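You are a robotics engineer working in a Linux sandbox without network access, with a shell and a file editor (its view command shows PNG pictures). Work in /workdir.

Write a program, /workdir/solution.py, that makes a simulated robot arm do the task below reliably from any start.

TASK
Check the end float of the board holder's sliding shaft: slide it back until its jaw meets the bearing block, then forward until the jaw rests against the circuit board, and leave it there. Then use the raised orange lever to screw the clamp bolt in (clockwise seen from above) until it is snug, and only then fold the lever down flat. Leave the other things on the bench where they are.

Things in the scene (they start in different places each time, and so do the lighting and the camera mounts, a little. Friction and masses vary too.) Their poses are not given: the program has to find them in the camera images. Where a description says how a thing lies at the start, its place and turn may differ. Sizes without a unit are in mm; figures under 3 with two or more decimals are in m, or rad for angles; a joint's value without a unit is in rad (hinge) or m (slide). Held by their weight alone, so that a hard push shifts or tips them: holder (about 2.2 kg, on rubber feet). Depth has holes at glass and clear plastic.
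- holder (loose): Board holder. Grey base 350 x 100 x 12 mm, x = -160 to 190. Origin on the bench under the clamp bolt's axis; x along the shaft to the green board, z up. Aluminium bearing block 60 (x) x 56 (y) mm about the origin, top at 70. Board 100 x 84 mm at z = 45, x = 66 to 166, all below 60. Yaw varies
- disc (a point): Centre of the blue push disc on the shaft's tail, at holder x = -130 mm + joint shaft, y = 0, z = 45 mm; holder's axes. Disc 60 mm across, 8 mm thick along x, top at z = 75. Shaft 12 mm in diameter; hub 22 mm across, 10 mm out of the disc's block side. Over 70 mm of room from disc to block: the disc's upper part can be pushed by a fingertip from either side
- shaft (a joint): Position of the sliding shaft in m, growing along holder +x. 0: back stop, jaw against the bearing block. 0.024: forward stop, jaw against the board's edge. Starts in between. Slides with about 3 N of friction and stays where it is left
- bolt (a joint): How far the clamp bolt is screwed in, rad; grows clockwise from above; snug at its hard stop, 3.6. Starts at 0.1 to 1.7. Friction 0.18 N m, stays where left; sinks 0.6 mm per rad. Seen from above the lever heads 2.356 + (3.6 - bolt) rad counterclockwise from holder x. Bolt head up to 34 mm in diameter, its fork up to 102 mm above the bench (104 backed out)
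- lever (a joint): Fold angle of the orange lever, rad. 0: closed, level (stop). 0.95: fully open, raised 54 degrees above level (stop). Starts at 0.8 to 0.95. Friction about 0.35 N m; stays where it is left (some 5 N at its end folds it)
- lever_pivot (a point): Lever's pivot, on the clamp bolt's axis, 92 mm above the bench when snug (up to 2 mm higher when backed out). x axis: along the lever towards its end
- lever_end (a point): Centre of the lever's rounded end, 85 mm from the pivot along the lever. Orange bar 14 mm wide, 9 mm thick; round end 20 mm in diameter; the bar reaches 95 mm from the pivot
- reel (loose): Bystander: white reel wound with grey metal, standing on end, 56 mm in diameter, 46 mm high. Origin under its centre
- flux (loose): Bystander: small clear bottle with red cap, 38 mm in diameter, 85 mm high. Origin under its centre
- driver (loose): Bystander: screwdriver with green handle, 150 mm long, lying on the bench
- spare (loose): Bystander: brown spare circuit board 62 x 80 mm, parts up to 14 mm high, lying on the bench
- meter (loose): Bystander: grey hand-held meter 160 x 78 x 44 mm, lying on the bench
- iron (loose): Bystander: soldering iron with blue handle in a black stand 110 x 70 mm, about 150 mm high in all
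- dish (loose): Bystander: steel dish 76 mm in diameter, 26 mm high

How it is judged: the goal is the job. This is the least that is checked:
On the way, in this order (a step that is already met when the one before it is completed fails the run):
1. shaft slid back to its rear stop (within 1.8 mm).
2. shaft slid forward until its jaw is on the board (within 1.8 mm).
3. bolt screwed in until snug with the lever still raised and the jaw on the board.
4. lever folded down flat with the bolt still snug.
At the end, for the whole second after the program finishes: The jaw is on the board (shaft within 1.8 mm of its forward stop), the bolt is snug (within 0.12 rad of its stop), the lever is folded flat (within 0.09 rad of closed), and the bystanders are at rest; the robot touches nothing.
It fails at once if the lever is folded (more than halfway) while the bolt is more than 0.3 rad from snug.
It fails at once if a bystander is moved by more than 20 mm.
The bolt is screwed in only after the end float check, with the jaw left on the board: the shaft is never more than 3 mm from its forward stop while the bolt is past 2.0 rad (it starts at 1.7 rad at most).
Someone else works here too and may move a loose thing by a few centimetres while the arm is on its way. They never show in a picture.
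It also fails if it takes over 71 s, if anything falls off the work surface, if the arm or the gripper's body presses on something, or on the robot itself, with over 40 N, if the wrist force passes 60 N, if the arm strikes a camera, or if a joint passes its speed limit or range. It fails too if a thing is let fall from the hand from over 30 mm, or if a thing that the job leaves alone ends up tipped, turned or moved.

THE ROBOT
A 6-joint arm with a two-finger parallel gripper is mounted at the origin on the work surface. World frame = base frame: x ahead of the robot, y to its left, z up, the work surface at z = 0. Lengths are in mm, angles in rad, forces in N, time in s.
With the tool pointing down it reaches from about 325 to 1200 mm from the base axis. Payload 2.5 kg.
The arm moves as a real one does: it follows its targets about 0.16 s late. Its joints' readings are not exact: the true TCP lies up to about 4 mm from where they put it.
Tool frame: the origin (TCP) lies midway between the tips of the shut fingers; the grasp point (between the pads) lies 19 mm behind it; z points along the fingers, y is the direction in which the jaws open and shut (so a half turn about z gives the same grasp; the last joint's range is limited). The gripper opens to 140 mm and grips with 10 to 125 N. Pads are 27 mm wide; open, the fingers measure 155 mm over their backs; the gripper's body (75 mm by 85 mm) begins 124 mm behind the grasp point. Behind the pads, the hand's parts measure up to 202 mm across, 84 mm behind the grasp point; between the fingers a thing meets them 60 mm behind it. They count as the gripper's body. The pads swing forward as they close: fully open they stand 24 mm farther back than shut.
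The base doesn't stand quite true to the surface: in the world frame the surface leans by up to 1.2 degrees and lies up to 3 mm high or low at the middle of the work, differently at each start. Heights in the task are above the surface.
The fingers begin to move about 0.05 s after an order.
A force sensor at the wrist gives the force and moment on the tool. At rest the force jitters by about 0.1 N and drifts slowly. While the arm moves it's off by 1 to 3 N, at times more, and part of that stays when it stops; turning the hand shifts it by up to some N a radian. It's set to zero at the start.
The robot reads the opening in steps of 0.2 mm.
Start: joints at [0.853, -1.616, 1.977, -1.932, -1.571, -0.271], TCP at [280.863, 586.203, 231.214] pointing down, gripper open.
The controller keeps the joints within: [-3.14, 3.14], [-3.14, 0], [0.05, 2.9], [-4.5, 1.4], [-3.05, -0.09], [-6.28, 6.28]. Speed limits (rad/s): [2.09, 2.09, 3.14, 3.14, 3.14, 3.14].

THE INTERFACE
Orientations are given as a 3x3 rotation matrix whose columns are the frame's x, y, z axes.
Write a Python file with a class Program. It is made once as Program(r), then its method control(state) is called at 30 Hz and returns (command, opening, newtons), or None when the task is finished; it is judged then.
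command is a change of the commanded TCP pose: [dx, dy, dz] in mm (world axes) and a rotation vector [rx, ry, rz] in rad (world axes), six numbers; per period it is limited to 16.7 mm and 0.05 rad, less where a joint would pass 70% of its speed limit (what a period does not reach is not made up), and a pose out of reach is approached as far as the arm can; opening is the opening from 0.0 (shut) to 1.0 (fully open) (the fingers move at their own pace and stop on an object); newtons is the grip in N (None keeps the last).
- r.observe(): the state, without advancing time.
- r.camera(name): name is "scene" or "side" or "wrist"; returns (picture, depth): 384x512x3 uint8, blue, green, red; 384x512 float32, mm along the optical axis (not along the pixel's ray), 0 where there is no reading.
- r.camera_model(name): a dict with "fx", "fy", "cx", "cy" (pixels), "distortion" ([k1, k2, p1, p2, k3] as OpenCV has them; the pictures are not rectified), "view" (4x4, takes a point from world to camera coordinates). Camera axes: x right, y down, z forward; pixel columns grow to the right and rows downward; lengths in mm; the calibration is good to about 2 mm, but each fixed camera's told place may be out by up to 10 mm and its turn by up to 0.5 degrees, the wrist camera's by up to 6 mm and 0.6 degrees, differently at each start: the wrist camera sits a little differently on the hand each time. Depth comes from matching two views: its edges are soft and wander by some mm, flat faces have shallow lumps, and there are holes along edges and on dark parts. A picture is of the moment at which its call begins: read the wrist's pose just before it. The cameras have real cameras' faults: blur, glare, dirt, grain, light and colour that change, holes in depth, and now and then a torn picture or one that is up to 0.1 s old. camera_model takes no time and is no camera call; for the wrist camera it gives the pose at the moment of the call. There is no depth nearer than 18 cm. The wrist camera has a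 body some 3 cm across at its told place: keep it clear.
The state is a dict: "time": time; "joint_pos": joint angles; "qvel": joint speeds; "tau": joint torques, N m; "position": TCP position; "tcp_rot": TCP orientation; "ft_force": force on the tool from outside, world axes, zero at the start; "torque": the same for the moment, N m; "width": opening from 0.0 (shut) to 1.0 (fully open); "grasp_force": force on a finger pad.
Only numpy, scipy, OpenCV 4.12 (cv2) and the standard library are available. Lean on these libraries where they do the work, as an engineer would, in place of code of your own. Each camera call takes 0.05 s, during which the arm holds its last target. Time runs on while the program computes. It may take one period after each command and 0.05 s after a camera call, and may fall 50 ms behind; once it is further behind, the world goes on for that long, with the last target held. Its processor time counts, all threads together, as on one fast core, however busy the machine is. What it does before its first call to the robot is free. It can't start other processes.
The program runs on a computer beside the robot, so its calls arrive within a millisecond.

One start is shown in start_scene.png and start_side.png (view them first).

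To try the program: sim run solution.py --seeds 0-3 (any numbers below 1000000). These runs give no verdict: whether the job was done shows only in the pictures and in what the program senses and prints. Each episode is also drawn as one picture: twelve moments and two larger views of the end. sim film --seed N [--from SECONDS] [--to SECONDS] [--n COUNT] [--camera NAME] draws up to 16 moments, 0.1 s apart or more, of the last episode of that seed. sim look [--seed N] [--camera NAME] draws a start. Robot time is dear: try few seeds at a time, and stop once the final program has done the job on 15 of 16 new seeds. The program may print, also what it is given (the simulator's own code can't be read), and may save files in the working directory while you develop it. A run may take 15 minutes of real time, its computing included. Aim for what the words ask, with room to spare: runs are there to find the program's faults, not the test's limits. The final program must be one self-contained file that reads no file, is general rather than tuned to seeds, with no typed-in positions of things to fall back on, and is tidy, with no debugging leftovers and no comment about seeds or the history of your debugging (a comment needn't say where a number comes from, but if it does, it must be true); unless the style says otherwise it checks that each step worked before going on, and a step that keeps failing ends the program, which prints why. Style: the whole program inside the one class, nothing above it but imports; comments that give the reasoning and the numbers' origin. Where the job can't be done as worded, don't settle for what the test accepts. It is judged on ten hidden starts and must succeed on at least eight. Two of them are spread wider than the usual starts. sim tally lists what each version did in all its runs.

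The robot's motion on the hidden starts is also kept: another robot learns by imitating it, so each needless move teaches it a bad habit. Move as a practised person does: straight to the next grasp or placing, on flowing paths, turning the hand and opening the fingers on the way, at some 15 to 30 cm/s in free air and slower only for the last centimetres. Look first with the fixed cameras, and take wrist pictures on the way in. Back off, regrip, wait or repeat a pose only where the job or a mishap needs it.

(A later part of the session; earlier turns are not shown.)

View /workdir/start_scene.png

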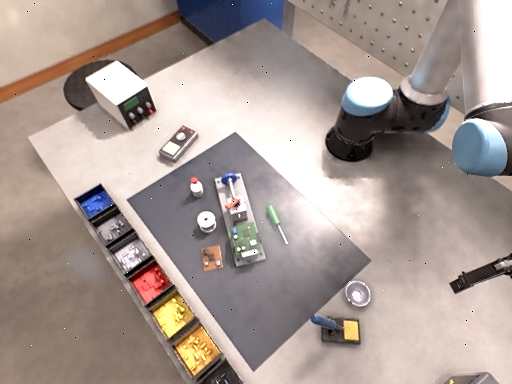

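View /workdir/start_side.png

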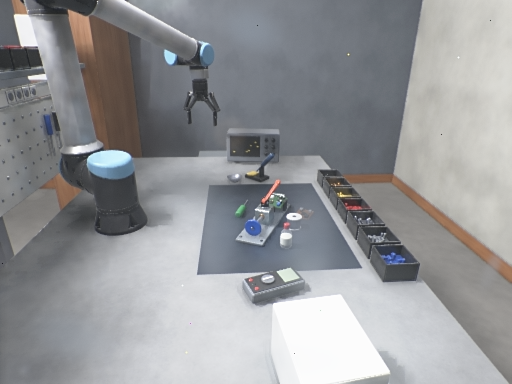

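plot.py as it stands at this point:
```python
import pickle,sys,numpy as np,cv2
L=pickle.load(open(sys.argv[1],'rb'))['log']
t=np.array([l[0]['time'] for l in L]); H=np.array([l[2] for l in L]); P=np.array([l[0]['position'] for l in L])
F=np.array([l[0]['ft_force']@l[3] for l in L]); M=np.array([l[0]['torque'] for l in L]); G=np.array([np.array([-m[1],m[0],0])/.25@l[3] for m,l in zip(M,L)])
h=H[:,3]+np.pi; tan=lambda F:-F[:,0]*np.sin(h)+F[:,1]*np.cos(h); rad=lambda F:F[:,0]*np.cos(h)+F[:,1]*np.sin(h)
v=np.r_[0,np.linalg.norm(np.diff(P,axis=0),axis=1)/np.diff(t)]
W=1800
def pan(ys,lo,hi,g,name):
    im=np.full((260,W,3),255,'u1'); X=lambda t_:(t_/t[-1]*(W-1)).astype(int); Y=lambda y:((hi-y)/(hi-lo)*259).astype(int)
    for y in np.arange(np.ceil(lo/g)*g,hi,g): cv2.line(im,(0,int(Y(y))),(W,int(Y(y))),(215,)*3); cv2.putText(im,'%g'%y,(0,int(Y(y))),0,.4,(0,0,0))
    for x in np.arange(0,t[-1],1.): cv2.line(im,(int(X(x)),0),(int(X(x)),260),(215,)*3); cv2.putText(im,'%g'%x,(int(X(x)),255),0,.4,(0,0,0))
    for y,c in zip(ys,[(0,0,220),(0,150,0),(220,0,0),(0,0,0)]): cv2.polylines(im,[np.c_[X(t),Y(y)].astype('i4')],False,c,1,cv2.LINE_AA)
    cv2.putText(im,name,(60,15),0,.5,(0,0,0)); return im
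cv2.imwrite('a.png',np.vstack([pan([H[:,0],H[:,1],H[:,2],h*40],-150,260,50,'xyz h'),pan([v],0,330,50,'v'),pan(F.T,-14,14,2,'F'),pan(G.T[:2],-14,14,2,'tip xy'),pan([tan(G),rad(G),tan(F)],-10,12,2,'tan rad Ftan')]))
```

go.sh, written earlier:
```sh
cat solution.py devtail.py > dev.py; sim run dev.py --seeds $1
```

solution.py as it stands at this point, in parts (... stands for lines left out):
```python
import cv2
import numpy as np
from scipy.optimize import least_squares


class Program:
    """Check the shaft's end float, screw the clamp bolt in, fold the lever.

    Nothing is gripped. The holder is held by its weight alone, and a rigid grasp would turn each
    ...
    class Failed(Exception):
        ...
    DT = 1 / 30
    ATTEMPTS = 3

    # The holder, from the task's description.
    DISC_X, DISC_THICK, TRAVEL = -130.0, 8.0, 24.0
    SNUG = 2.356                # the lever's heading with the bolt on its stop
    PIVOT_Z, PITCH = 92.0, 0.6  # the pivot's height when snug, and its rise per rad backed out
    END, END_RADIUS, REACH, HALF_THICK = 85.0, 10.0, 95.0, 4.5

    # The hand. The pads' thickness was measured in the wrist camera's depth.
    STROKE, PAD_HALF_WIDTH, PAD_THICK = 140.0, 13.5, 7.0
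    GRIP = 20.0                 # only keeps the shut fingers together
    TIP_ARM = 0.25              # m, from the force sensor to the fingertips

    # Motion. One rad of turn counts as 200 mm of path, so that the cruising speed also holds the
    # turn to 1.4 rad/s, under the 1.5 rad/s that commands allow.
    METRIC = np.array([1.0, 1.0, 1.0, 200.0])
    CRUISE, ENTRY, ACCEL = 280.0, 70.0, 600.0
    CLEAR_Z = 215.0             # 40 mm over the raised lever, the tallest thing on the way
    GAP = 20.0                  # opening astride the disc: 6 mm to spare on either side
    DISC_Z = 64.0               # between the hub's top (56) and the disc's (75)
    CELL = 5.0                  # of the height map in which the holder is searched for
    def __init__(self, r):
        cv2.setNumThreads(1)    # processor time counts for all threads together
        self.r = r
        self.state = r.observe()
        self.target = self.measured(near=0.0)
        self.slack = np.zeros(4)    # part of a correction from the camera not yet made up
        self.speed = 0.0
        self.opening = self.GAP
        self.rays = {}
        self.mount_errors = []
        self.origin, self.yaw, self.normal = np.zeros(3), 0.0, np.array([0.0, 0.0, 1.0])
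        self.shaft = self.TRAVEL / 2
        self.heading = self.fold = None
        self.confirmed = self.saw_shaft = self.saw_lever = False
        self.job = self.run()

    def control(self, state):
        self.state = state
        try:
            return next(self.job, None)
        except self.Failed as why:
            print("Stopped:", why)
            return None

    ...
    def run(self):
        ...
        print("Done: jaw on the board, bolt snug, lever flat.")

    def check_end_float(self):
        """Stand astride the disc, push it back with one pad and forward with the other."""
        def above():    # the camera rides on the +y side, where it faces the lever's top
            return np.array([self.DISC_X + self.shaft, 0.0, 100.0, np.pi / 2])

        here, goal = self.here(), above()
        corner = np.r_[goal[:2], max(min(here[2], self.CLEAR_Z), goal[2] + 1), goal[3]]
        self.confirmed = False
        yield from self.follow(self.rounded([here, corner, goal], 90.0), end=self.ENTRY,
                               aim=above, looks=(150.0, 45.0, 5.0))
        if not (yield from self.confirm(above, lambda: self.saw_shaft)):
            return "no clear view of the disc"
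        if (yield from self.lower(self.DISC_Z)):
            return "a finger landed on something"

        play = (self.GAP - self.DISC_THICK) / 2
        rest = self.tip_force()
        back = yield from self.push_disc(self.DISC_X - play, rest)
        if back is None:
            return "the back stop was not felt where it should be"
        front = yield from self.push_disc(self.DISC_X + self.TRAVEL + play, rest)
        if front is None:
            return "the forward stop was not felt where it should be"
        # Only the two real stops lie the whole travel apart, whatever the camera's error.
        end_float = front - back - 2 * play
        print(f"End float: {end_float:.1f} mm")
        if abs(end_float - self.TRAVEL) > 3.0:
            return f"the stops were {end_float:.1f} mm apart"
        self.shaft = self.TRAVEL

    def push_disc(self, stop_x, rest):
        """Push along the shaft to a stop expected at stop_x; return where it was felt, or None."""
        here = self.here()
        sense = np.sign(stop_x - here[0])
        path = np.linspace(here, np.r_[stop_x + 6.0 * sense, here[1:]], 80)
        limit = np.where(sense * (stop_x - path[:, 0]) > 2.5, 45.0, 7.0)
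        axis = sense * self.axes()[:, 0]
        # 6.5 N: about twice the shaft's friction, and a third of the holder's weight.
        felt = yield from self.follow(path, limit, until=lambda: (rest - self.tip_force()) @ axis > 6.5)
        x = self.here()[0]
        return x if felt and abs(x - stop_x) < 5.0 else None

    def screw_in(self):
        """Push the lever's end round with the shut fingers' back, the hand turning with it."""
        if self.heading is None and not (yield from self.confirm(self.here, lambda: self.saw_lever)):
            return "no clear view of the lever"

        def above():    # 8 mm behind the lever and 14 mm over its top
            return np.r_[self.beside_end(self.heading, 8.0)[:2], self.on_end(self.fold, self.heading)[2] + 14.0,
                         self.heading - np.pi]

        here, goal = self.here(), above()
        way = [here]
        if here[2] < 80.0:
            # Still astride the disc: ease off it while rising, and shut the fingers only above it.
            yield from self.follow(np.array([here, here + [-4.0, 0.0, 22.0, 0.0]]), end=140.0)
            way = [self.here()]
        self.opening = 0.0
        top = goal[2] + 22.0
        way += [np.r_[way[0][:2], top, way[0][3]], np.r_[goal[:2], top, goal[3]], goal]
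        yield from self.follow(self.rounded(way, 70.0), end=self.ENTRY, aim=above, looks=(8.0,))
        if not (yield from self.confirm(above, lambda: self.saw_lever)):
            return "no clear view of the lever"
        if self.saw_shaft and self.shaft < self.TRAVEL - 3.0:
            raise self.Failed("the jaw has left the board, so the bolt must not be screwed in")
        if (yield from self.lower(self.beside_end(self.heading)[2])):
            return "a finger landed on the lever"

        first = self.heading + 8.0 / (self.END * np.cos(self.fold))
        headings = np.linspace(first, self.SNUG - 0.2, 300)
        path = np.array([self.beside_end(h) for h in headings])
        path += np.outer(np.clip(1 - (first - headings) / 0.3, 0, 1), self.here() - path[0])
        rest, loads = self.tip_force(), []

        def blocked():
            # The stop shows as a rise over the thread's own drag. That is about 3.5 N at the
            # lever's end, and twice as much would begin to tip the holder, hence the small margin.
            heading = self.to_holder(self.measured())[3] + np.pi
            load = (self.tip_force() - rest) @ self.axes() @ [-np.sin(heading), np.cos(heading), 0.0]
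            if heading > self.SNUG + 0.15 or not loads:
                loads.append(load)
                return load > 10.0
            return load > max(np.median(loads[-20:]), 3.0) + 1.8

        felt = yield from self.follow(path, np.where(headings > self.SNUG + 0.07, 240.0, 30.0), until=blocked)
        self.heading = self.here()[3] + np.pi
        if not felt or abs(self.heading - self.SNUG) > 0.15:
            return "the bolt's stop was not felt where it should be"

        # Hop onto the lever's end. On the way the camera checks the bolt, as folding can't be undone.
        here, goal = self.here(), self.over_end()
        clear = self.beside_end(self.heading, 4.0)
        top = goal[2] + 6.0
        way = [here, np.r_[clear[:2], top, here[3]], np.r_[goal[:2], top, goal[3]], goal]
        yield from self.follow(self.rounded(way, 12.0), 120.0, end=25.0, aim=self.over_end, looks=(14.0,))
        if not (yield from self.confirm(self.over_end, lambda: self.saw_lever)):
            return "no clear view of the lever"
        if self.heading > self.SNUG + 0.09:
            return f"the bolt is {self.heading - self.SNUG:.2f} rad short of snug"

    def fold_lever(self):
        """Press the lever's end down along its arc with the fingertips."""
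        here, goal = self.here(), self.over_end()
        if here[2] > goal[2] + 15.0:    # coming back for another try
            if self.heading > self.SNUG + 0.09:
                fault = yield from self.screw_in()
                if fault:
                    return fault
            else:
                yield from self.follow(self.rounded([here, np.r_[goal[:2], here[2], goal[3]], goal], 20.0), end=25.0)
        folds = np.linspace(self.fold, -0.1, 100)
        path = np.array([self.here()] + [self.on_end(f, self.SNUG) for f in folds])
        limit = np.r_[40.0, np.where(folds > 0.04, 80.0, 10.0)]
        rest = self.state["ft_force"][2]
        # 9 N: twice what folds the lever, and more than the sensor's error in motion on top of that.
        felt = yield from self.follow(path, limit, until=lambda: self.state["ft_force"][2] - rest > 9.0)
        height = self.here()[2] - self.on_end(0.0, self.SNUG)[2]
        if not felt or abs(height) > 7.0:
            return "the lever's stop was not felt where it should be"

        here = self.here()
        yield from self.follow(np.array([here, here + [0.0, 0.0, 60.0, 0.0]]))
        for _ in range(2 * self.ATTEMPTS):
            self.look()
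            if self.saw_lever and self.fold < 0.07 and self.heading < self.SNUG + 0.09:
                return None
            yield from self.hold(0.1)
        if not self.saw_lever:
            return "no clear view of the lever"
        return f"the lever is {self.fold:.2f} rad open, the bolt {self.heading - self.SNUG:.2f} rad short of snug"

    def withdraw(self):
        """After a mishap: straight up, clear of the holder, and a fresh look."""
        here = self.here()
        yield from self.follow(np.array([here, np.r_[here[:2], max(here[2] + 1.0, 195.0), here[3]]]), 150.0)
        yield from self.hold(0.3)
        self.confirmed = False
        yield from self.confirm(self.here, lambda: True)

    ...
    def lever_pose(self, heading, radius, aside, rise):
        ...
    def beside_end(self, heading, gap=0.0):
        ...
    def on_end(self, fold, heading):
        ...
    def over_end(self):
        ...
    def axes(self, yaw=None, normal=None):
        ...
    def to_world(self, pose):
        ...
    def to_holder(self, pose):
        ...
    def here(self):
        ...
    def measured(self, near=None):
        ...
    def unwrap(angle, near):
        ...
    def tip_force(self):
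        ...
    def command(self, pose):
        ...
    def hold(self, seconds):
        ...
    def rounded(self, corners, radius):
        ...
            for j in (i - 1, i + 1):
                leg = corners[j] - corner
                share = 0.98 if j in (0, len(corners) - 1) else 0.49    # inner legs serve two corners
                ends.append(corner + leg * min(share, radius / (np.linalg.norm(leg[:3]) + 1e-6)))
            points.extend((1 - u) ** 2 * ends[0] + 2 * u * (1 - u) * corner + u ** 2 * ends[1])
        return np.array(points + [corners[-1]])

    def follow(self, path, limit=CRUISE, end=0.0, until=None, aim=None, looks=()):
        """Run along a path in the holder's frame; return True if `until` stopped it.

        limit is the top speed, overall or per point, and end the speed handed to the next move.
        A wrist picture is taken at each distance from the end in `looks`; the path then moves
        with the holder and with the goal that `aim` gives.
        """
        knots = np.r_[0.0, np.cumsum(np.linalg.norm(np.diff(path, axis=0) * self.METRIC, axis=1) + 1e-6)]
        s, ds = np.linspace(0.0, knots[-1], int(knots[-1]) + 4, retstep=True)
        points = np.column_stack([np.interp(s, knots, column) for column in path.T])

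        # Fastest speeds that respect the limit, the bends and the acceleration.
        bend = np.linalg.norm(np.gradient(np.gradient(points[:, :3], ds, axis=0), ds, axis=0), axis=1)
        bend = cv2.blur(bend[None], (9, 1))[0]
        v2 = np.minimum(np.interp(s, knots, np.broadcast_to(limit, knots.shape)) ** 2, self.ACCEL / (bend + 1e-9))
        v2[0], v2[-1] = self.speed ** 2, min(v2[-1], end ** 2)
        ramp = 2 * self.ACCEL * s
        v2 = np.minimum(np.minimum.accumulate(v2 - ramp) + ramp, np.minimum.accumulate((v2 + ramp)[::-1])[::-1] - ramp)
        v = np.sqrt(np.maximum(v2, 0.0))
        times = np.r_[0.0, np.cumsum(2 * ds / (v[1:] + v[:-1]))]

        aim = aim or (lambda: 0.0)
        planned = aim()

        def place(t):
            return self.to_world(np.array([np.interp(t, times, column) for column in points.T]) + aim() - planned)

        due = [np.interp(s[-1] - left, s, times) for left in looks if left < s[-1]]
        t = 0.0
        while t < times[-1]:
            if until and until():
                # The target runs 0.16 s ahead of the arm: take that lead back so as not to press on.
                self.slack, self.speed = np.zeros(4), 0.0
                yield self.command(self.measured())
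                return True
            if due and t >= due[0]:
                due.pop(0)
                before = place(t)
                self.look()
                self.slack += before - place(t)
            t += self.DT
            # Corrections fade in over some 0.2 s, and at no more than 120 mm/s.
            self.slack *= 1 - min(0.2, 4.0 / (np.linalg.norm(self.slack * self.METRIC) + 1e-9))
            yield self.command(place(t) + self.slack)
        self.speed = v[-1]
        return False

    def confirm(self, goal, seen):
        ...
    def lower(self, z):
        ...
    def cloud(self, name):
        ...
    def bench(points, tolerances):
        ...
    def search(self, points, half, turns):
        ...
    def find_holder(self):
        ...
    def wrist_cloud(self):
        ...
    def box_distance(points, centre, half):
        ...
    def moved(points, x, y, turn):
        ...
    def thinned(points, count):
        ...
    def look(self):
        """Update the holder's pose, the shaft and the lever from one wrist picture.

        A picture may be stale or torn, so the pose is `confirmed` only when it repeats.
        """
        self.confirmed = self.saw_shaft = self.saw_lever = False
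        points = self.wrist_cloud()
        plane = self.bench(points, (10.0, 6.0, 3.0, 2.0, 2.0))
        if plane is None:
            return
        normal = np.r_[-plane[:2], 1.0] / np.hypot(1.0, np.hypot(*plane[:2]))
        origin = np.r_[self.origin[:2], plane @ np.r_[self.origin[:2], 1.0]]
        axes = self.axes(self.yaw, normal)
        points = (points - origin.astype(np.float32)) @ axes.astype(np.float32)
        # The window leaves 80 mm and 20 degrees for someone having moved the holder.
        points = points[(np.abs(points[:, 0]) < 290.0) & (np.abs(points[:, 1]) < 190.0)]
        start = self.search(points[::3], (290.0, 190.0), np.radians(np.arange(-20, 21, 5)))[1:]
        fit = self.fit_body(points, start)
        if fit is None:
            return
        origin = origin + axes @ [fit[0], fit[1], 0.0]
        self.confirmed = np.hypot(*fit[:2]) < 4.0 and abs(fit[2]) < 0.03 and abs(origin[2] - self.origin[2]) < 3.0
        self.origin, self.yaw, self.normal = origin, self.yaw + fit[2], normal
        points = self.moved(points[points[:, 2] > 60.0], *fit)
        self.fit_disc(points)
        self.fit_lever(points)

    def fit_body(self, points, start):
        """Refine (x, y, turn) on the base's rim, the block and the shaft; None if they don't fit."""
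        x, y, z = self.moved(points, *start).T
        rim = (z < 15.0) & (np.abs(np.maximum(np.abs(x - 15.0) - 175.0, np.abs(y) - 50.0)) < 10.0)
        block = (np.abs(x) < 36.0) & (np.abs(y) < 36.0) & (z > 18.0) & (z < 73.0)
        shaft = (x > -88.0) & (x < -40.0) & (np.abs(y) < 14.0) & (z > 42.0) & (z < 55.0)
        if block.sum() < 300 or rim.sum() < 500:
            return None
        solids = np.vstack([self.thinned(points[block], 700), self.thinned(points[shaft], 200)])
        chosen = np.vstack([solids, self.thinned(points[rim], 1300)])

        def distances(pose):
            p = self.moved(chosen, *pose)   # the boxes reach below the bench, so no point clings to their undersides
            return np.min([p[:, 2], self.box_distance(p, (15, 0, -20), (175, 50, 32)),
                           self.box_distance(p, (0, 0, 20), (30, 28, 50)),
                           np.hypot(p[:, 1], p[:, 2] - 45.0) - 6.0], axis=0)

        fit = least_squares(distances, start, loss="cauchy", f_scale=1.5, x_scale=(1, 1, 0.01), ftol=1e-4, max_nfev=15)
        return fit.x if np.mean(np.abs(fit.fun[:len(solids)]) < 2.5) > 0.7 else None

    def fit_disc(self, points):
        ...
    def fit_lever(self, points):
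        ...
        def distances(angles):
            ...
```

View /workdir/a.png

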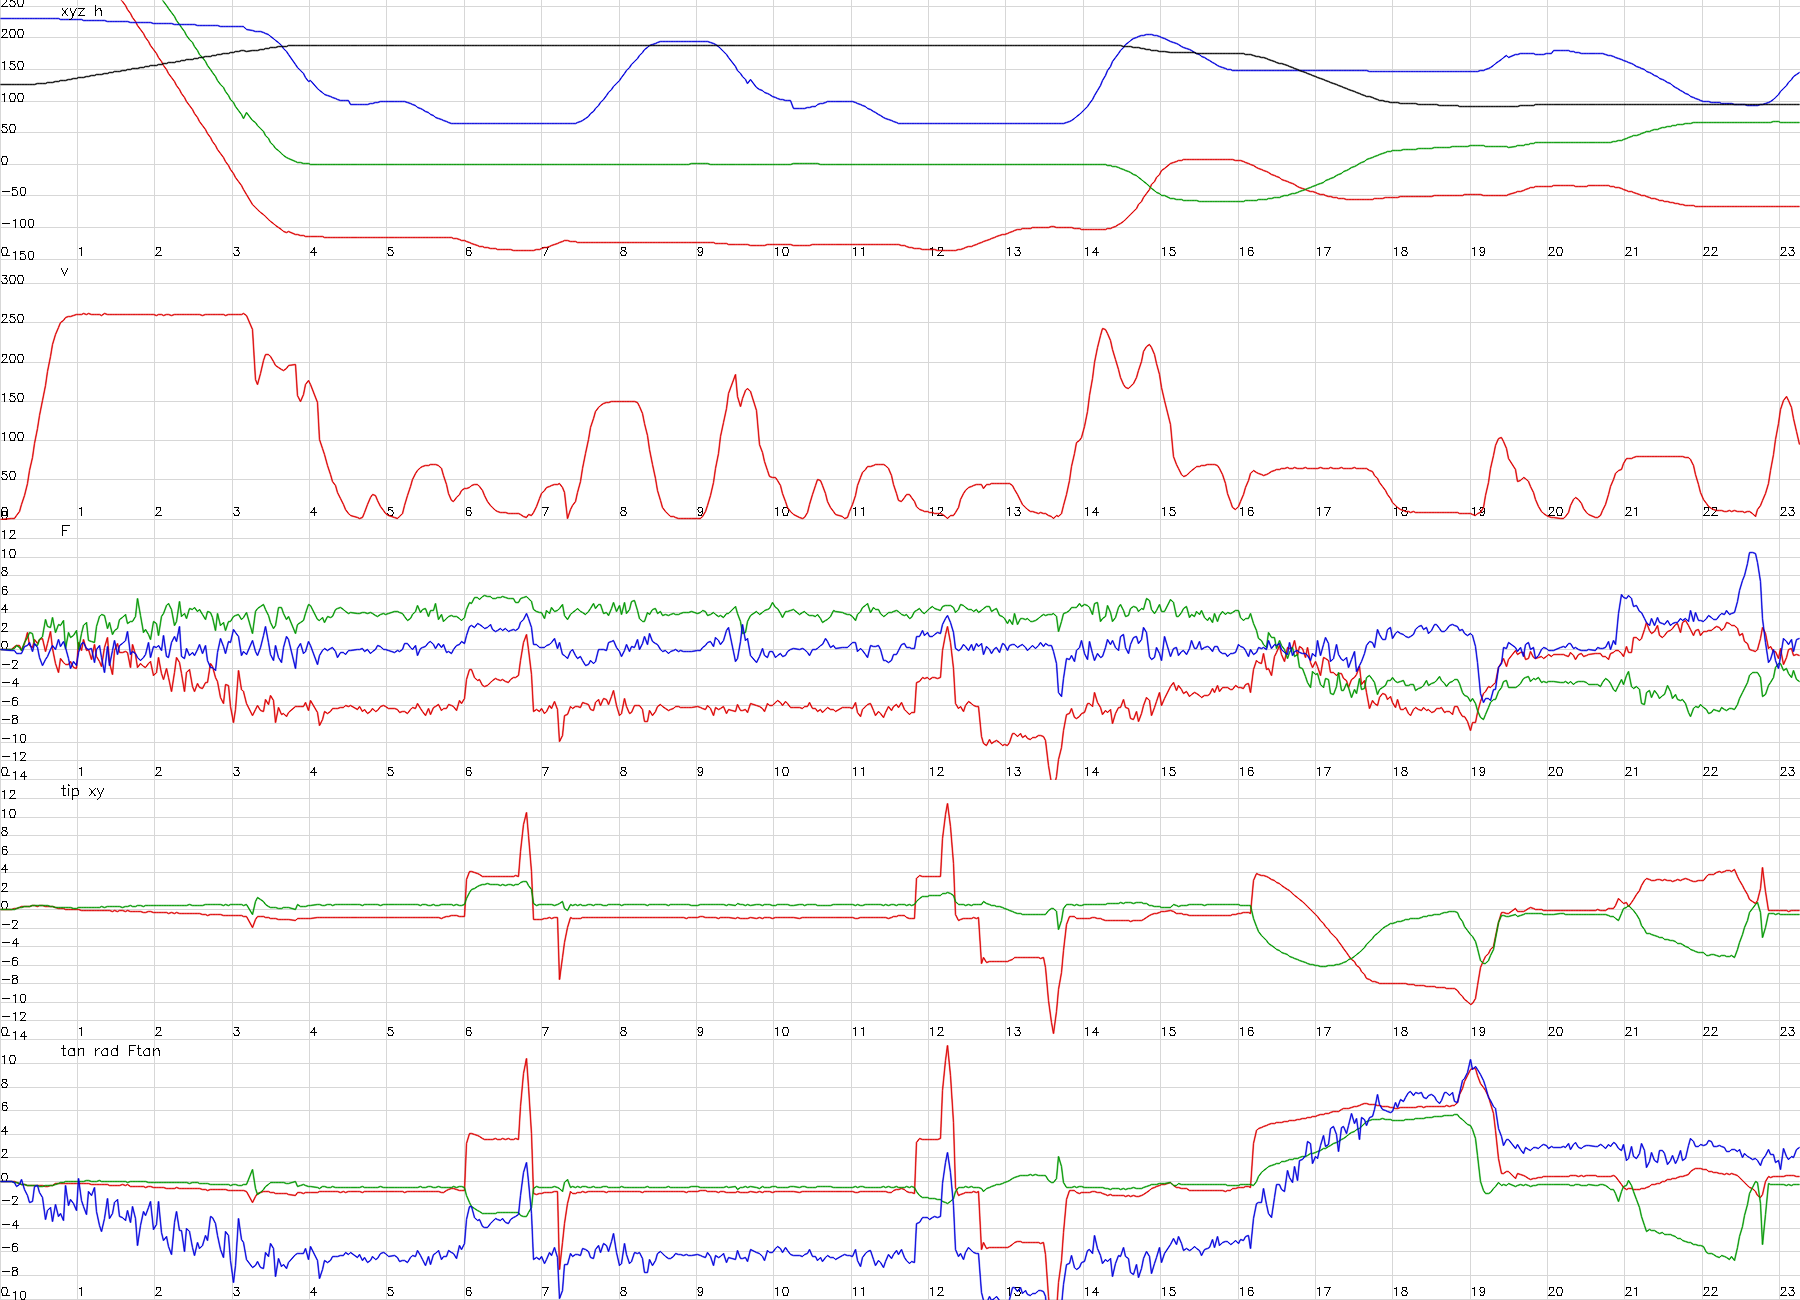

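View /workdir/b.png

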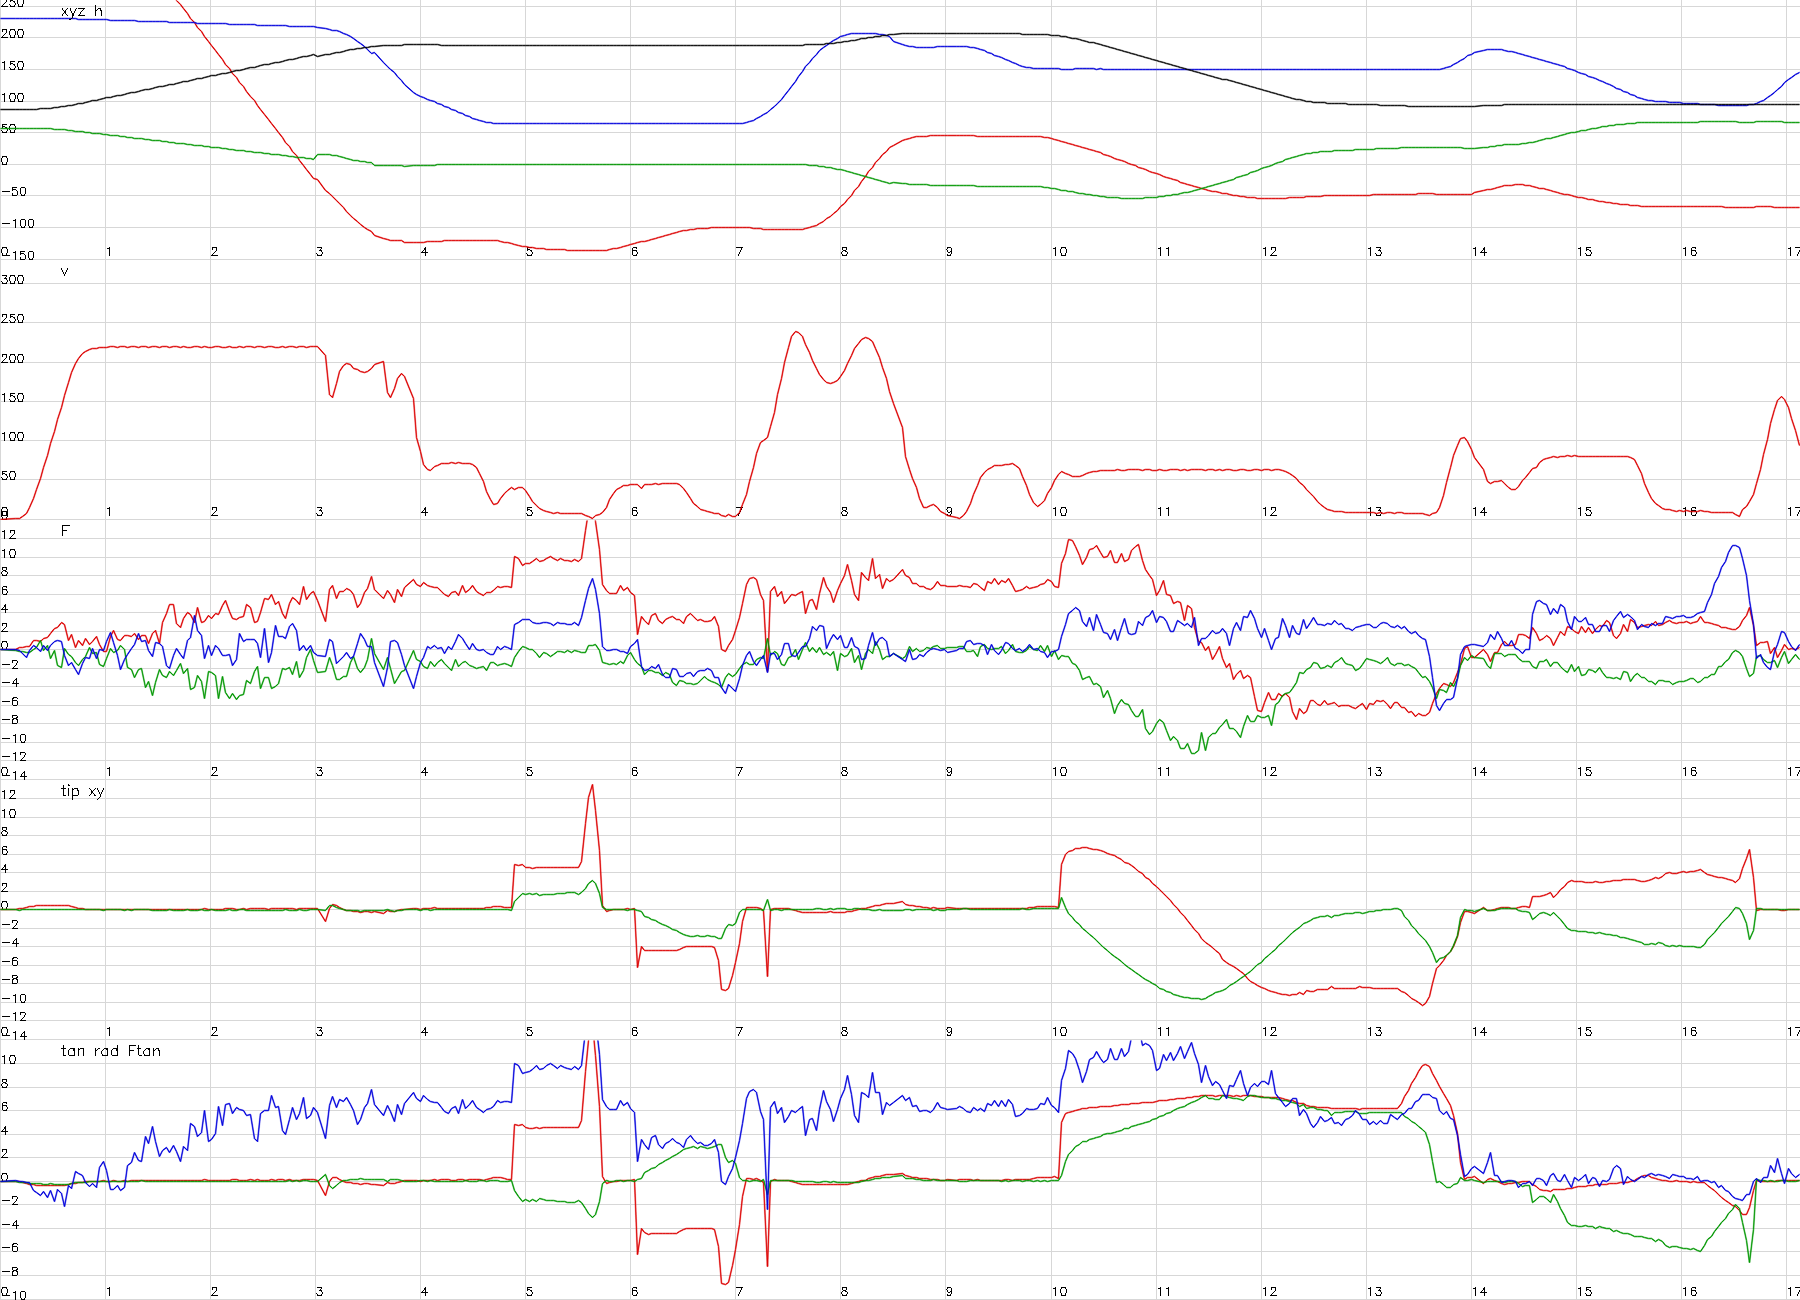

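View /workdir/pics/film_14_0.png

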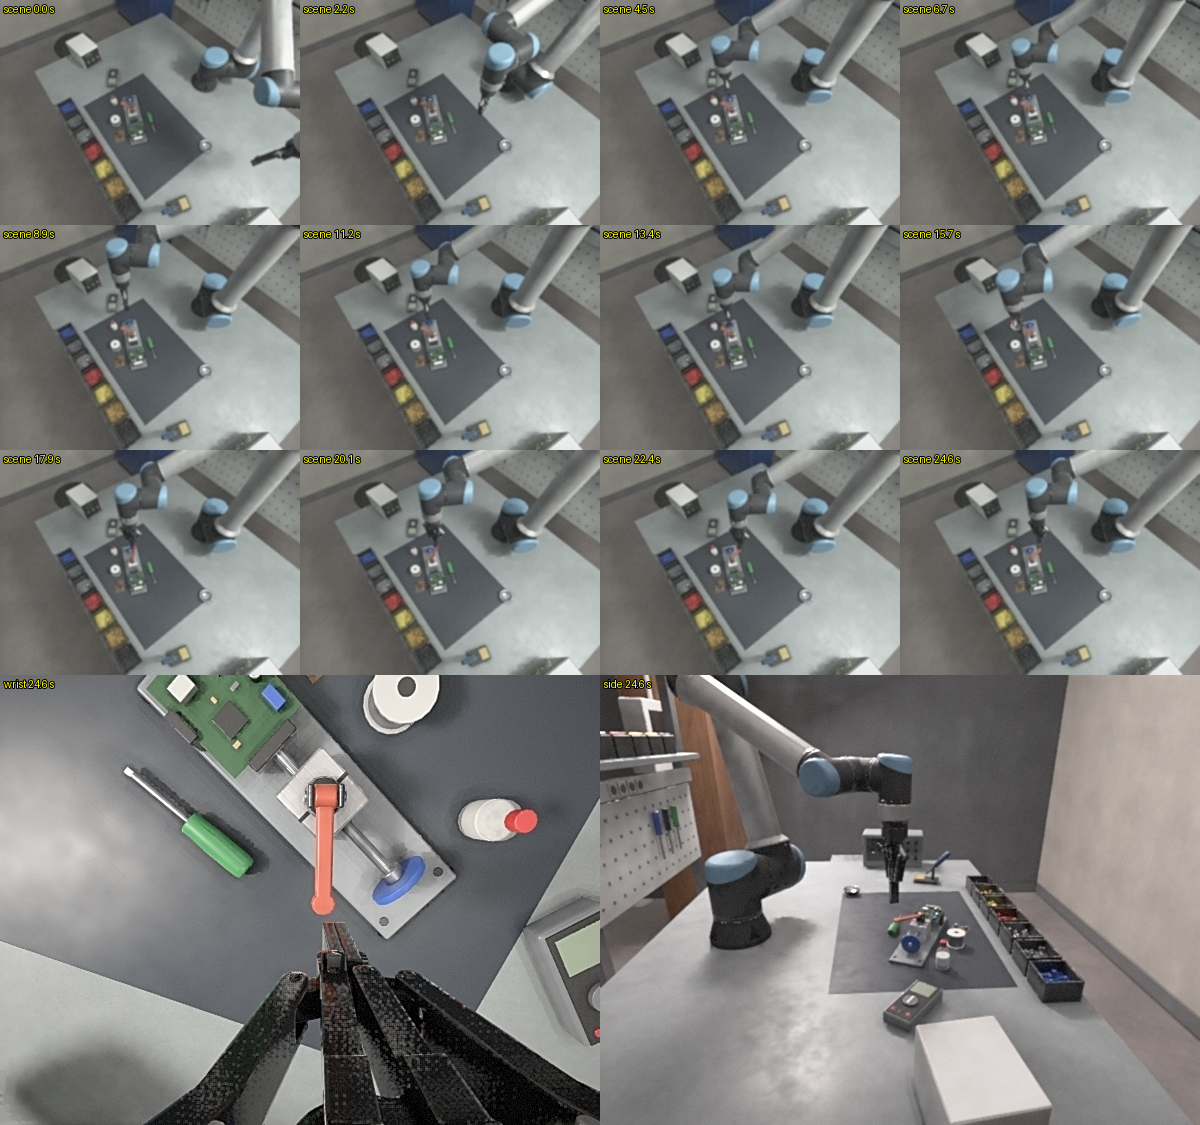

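```bash
cd /workdir; python3 - <<'E'
import pickle,numpy as np
for f,segs in (('d/r133572.pkl',[(5.3,7.0),(11.4,13.9)]),('d/r130149.pkl',[(4.4,7.1)])):
    L=pickle.load(open(f,'rb'))['log']
    for a,b in segs:
        S=[l for l in L if a<l[0]['time']<b]
        F=np.array([l[0]['ft_force']@l[3][:,0] for l in S]); M=np.array([np.array([-l[0]['torque'][1],l[0]['torque'][0],0])@l[3][:,0] for l in S])
        print(1/np.polyfit(M,F,1)[0])
E
python3 - <<'E'
import re
s=open('/workdir/solution.py').read()
def rep(a,b):
    global s
    assert s.count(a)==1,a
    s=s.replace(a,b)
rep("import least_squares","import least_squares, lsq_linear")
rep("TIP_ARM = 0.25              # m, from the force sensor to the fingertips","TIP_ARM = 0.32              # m, the wrist's moment per N on the fingertips, as measured")
rep("    # The hand. The pads' thickness was measured in the wrist camera's depth.","    # The hand. The pads' thickness was measured in the wrist camera's depth.")
rep("""        self.opening = self.GAP
        self.rays = {}
        self.mount_errors = []
""","""        self.opening = self.GAP
        self.trail = [(self.state["time"], self.target)]    # the hand's last few measured poses
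        self.rays = {}
        self.mount_errors = []
        self.sightings = []
""")
rep("""        self.state = state
        try:""","""        self.state = state
        self.trail = self.trail[-2:] + [(state["time"], self.measured())]
        try:""")
rep("""        # 6.5 N: about twice the shaft's friction, and a third of the holder's weight.
        felt = yield from self.follow(path, limit, until=lambda: (rest - self.tip_force()) @ axis > 6.5)
        x = self.here()[0]
        return x if felt and abs(x - stop_x) < 5.0 else None
""","""
        def blocked():
            # 5.5 N is well over the shaft's 3 N of friction and a quarter of the holder's weight.
            # Away from the stop the limit is higher, to let the tap of first touching the disc pass.
            near = abs(self.to_holder(self.measured())[0] - stop_x) < 4.0
            return (rest - self.tip_force()) @ axis > (5.5 if near else 9.0)

        felt = yield from self.follow(path, limit, until=blocked)
        x = self.here()[0]
        return x if felt and abs(x - stop_x) < 6.0 else None
""")
rep("> 2.5, 45.0, 7.0)","> 2.0, 45.0, 7.0)")
rep("""        # Only the two real stops lie the whole travel apart, whatever the camera's error.
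""","""        # Only the two real stops lie the whole travel apart, whatever the camera's error.
        # The fingers' give adds about 1 mm.
""")
rep("if abs(end_float - self.TRAVEL) > 3.0:","if not -0.7 < end_float - self.TRAVEL < 4.0:")
rep('''        print(f"End float: {end_float:.1f} mm")\n''','')
rep("""        self.shaft = self.TRAVEL

""","""        print(f"End float: {end_float:.1f} mm")
        self.shaft = self.TRAVEL

""")
a=s.index("        here, goal = self.here(), above()\n        way = [here]"); b=s.index("        if (yield from self.lower(self.beside_end")
s=s[:a]+'''        def shut_when_clear():  # of the disc, whose top is at 75
            if self.to_holder(self.measured())[2] > 85.0:
                self.opening = 0.0

        def ready():
            return self.saw_lever and (not self.saw_shaft or self.shaft > self.TRAVEL - 3.0)

        here, goal = self.here(), above()
        way = [here]
        if here[2] < 80.0:      # still against the disc: ease off it, so as not to rub it in rising
            way.append(here + [-5.0, 0.0, 2.0, 0.0])
        top = goal[2] + 22.0
        way += [np.r_[way[-1][:2], top, here[3]], np.r_[goal[:2], top, goal[3]], goal]
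        yield from self.follow(self.rounded(way, 70.0), end=self.ENTRY, aim=above, looks=(6.0,),
                               meanwhile=shut_when_clear)
        if not (yield from self.confirm(above, ready)):
            return "the jaw has left the board" if self.saw_lever and not ready() else "no clear view of the lever"
'''+s[b:]
rep("self.SNUG - 0.2, 300","self.SNUG - 0.22, 300")
rep("""            # The stop shows as a rise over the thread's own drag. That is about 3.5 N at the
            # lever's end, and twice as much would begin to tip the holder, hence the small margin.
""","""            # The stop shows as a rise over the thread's own drag, some 4 N at the lever's end.
            # The margin is small because this high up about twice that could tip the holder.
""")
rep("""                return load > 10.0
            return load > max(np.median(loads[-20:]), 3.0) + 1.8
""","""                return load > 9.0
            return load > max(np.median(loads[-6:]), 3.5) + 1.7
""")
rep("""        felt = yield from self.follow(path, np.where(headings > self.SNUG + 0.07, 240.0, 30.0), until=blocked)
        self.heading = self.here()[3] + np.pi
        if not felt or abs(self.heading - self.SNUG) > 0.15:
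""","""        # Fingers and holder give some 3 mm, so the stop is felt about 0.06 rad past its place.
        felt = yield from self.follow(path, np.where(headings > self.SNUG + 0.03, 250.0, 36.0), until=blocked)
        self.heading = self.here()[3] + np.pi
        if not felt or self.heading > self.SNUG + 0.1:
""")
rep("""        clear = self.beside_end(self.heading, 4.0)
        top = goal[2] + 6.0
        way = [here, np.r_[clear[:2], top, here[3]], np.r_[goal[:2], top, goal[3]], goal]
""","""        clear = self.beside_end(self.heading, 8.0) + [0.0, 0.0, 3.0, 0.0]
        top = goal[2] + 5.0
        way = [here, clear, np.r_[clear[:2], top, here[3]], np.r_[goal[:2], top, goal[3]], goal]
""")
rep("looks=(14.0,)","looks=(8.0,)")
rep("folds > 0.04, 80.0, 10.0)","folds > 0.03, 90.0, 12.0)")
rep("np.linspace(self.fold, -0.1, 100)","np.linspace(self.fold, -0.12, 100)")
rep("if not felt or abs(height) > 7.0:","if not felt or height > 5.0:")
rep("""        self.confirmed = False
        yield from self.confirm(self.here, lambda: True)
""","""        self.confirmed, self.sightings = False, []
        if not (yield from self.confirm(self.here, lambda: True)):
            yield from self.find_holder()
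""")
rep("""        self.confirmed = False
        yield from self.follow(self.rounded([here, corner""","""        yield from self.follow(self.rounded([here, corner""")
rep("aim=None, looks=()):","aim=None, looks=(), meanwhile=None):")
rep("""        with the holder and with the goal that `aim` gives.
""","""        with the holder and with the goal that `aim` gives. `meanwhile` is called every period.
""")
rep("""            if due and t >= due[0]:
                due.pop(0)
                before = place(t)
                self.look()
                self.slack += before - place(t)
            t += self.DT
""","""            if meanwhile:
                meanwhile()
            # A picture holds the target for 0.05 s; the steps before and after each make up half.
            if due and t >= due[0]:
                due.pop(0)
                before = place(t)
                self.look()
                self.slack += before - place(t)
                t += 0.025
            t += self.DT
            if due and t >= due[0]:
                t += 0.025
""")
rep("        while t < times[-1]:\n","        while t < times[-1] or due:\n")
rep("""        \"\"\"Update the holder's pose, the shaft and the lever from one wrist picture.

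        A picture may be stale or torn, so the pose is `confirmed` only when it repeats.
        \"\"\"
""","""        \"\"\"Update the holder's pose, the shaft and the lever from one wrist picture.\"\"\"
""")
rep("""        origin = origin + axes @ [fit[0], fit[1], 0.0]
        self.confirmed = np.hypot(*fit[:2]) < 4.0 and abs(fit[2]) < 0.03 and abs(origin[2] - self.origin[2]) < 3.0
        self.origin, self.yaw, self.normal = origin, self.yaw + fit[2], normal
""","""        self.normal = normal
        self.merge(np.r_[origin + axes @ [fit[0], fit[1], 0.0], self.yaw + fit[2]])
""")
rep("""    def fit_body(""",'''    def merge(self, seen):
        """Find the holder's pose from this sighting and the two before it.

        A picture up to 0.1 s old shows the holder carried along with the hand's motion. The hand
        moves a different way in each picture, so pose and ages can be solved for together.
        Sightings that still disagree (a torn picture, a holder that was moved) are dropped, oldest
        first; the pose is confirmed if at least two remain.
        """
        (t0, old), (t1, new) = self.trail[0], self.trail[-1]
        drift = (new - old) / max(t1 - t0, self.DT)
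        drift[:3] += np.cross([0.0, 0.0, drift[3]], seen[:3] - new[:3])
        self.sightings = [(seen, drift)] + self.sightings[:2]
        scale = np.array([1.0, 1.0, 1.0, 100.0])    # the work lies about 100 mm from the origin
        while True:
            n = len(self.sightings)
            poses, drifts = np.array(self.sightings).transpose(1, 0, 2)
            weights = np.outer(0.6 ** np.arange(n), scale).ravel()      # the nearest view counts most
            ages = (np.eye(n)[:, None, :] * drifts[:, :, None]).reshape(4 * n, n)
            design = np.c_[np.tile(np.eye(4), (n, 1)), ages] * weights[:, None]
            fresh = np.c_[np.zeros((n, 4)), 15.0 * np.eye(n)]           # in doubt, a picture is fresh
            x = lsq_linear(np.vstack([design, fresh]), np.r_[(poses - seen).ravel() * weights, np.zeros(n)],
                           ([-np.inf] * 4 + [0.0] * n, [np.inf] * 4 + [0.1] * n), method="bvls").x
            pose = seen + x[:4]
            if np.linalg.norm((poses - drifts * x[4:, None] - pose) * scale, axis=1).max() < 4.0:
                break
            self.sightings.pop()
        self.origin, self.yaw, self.confirmed = pose[:3], pose[3], n > 1

    def fit_body(''')
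open('/workdir/solution.py','w').write(s)
E
sed -i 's#/\.25@#/.32@#' plot.py; sh go.sh 0-3
```

```text
0.3606044190156178
0.34891317001103456
0.3486902013142852
seed 0: ran (16.32 s, 0.07 s of it while the program computed)
  peaks (forces smoothed over 0.04 s; joint_speed as a share of its limit): {'wrist_N': 11.49, 'joint_speed': 0.38}
  printed:
     look 3.18 [583.8 -67.8   4.1] yaw 1.181 conf 0 shaft 0 12.0 lever 0 0.000 0.000 1 [[-4.5 -0.3 -3. ]]
     look 3.70 [582.3 -70.2   4.9] yaw 1.180 conf 1 shaft 1 14.4 lever 1 4.415 0.886 2 [[-4.8 -0.1 -1.8]]
     look 3.92 [582.2 -70.9   4.5] yaw 1.180 conf 1 shaft 1 14.0 lever 1 4.402 0.885 3 [[-4.6 -0.  -2.7]]
     felt 5.60 [-136.8    0.1   63.9] 4.713 dz flat -32.6
     felt 6.90 [-99.9  -0.1  64.1] 4.712 dz flat -32.4
    End float: 24.8 mm
     look 8.33 [582.3 -71.3   4.6] yaw 1.183 conf 1 shaft 1 23.2 lever 1 4.364 0.886 4 [[-4.4 -0.1 -2.5]]
     felt 11.78 [-48.6  28.9 147.1] 2.289 dz flat 50.6
     look 12.38 [581.7 -71.    4.1] yaw 1.181 conf 1 shaft 1 25.6 lever 1 2.353 0.896 5 [[-4.6 -0.2 -3.3]]
     felt 14.33 [-67.5  66.7  93.6] 2.356 dz flat -2.9
     look 14.97 [581.6 -70.1   4.5] yaw 1.183 conf 1 shaft 1 25.5 lever 1 2.349 -0.010 6 [[-4.3 -0.3 -1.6]]
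    Done: jaw on the board, bolt snug, lever flat.
    d/r133572.pkl
seed 1: ran (16.98 s, 0.07 s of it while the program computed)
  peaks (forces smoothed over 0.04 s; joint_speed as a share of its limit): {'wrist_N': 11.69, 'joint_speed': 0.4}
  printed:
     look 3.02 [594.5 162.2   0.5] yaw 2.192 conf 0 shaft 1 10.2 lever 1 5.143 0.927 1 [[-3.7 -5.6 -2.4]]
     look 3.50 [590.9 167.2   1.1] yaw 2.166 conf 1 shaft 1 10.1 lever 1 5.184 0.924 2 [[-3.8 -5.9 -1.2]]
     look 3.75 [590.4 167.    1.2] yaw 2.167 conf 1 shaft 1 10.0 lever 1 5.194 0.922 3 [[-4.  -5.8 -1.7]]
     felt 5.37 [-137.     0.1   63.9] 4.712 dz flat -32.6
     felt 6.63 [-100.3   -0.1   64.1] 4.712 dz flat -32.4
    End float: 24.7 mm
     look 8.20 [591.  167.5   1.8] yaw 2.160 conf 1 shaft 1 23.4 lever 1 5.162 0.935 4 [[-3.5 -5.7 -3.3]]
     felt 12.28 [-46.7  26.2 149.9] 2.292 dz flat 53.4
     look 12.88 [590.5 166.3   1.9] yaw 2.166 conf 1 shaft 1 25.8 lever 1 2.354 0.931 5 [[-4.2 -5.5  0.4]]
     felt 15.00 [-67.9  67.   92.1] 2.356 dz flat -4.4
     look 15.63 [590.4 166.4   2.4] yaw 2.164 conf 1 shaft 1 25.6 lever 1 2.349 -0.010 6 [[-3.7 -5.6 -1.6]]
    Done: jaw on the board, bolt snug, lever flat.
    d/r130149.pkl
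seed 2: ran (16.48 s, 0.07 s of it while the program computed)
  peaks (forces smoothed over 0.04 s; joint_speed as a share of its limit): {'wrist_N': 12.5, 'joint_speed': 0.37}
  printed:
     look 3.22 [626.9  -5.9   2.5] yaw 1.538 conf 0 shaft 1 15.1 lever 0 0.000 0.000 1 [[-5.4 -0.6 -2.4]]
     look 3.73 [626.5  -5.3   2.6] yaw 1.538 conf 1 shaft 1 12.5 lever 1 4.685 0.821 2 [[-5.5 -0.6 -3. ]]
     look 3.95 [626.5  -5.9   2.4] yaw 1.539 conf 1 shaft 1 13.1 lever 1 4.707 0.823 3 [[-5.4 -0.3 -1.7]]
     felt 5.70 [-137.3   -0.    64. ] 4.713 dz flat -32.5
     felt 6.93 [-100.5   -0.    64. ] 4.712 dz flat -32.5
    End float: 24.8 mm
     look 8.40 [626.1  -5.5   3.4] yaw 1.540 conf 1 shaft 1 23.1 lever 1 4.661 0.820 4 [[-5.6 -0.6 -1. ]]
     felt 11.98 [-52.1  31.  143.6] 2.308 dz flat 47.1
     look 12.58 [626.4  -7.6   3. ] yaw 1.539 conf 1 shaft 1 25.6 lever 1 2.367 0.825 5 [[-5.5 -0.2 -1.5]]
     felt 14.50 [-67.7  66.8  92.5] 2.356 dz flat -4.0
     look 15.13 [626.8  -8.1   2.9] yaw 1.534 conf 1 shaft 1 25.9 lever 1 2.335 -0.017 6 [[-5.4 -0.7 -0.9]]
    Done: jaw on the board, bolt snug, lever flat.
    d/r132370.pkl
seed 3: ran (16.95 s, 0.07 s of it while the program computed)
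  peaks (forces smoothed over 0.04 s; joint_speed as a share of its limit): {'wrist_N': 10.66, 'joint_speed': 0.38}
  printed:
     look 3.32 [593.4   3.3   2.9] yaw 1.861 conf 0 shaft 1 8.5 lever 1 5.128 0.876 1 [[-1.7 -1.8 -2.2]]
     look 3.80 [592.9   3.7   2.8] yaw 1.861 conf 1 shaft 1 7.9 lever 1 5.171 0.871 2 [[-1.5 -1.6 -3.3]]
     look 4.05 [592.9   3.    2.2] yaw 1.863 conf 1 shaft 1 8.0 lever 1 5.173 0.866 3 [[-1.5 -1.8 -2.8]]
     felt 5.67 [-137.3    0.    64. ] 4.713 dz flat -32.5
     felt 6.93 [-100.4   -0.1   64.1] 4.712 dz flat -32.4
    End float: 24.9 mm
     look 8.50 [593.3   3.1   2.2] yaw 1.864 conf 1 shaft 1 23.1 lever 1 5.150 0.875 4 [[-1.1 -2.1 -4.3]]
     felt 12.48 [-49.5  28.9 146.6] 2.300 dz flat 50.1
     look 13.08 [592.7   2.3   1.9] yaw 1.862 conf 1 shaft 1 26.0 lever 1 2.358 0.878 5 [[-1.5 -1.8 -3.7]]
     felt 14.97 [-67.7  66.9  93.4] 2.356 dz flat -3.1
     look 15.60 [592.8   2.1   2.2] yaw 1.862 conf 1 shaft 1 25.8 lever 1 2.357 -0.008 6 [[-1.1 -1.6 -4.1]]
    Done: jaw on the board, bolt snug, lever flat.
    d/r131104.pkl
seed 0 drawn, picture: /workdir/pics/film_18_0.png
seed 1 drawn, picture: /workdir/pics/film_18_1.png
seed 2 drawn, picture: /workdir/pics/film_18_2.png
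seed 3 drawn, picture: /workdir/pics/film_18_3.png
4 run
```

```bash
cd /workdir; python3 plot.py d/r132370.pkl; sim film --seed 2 --from 4 --to 15 --n 16 --camera wrist
```

View /workdir/a.png

```text
picture: /workdir/pics/part_0_2.png
```

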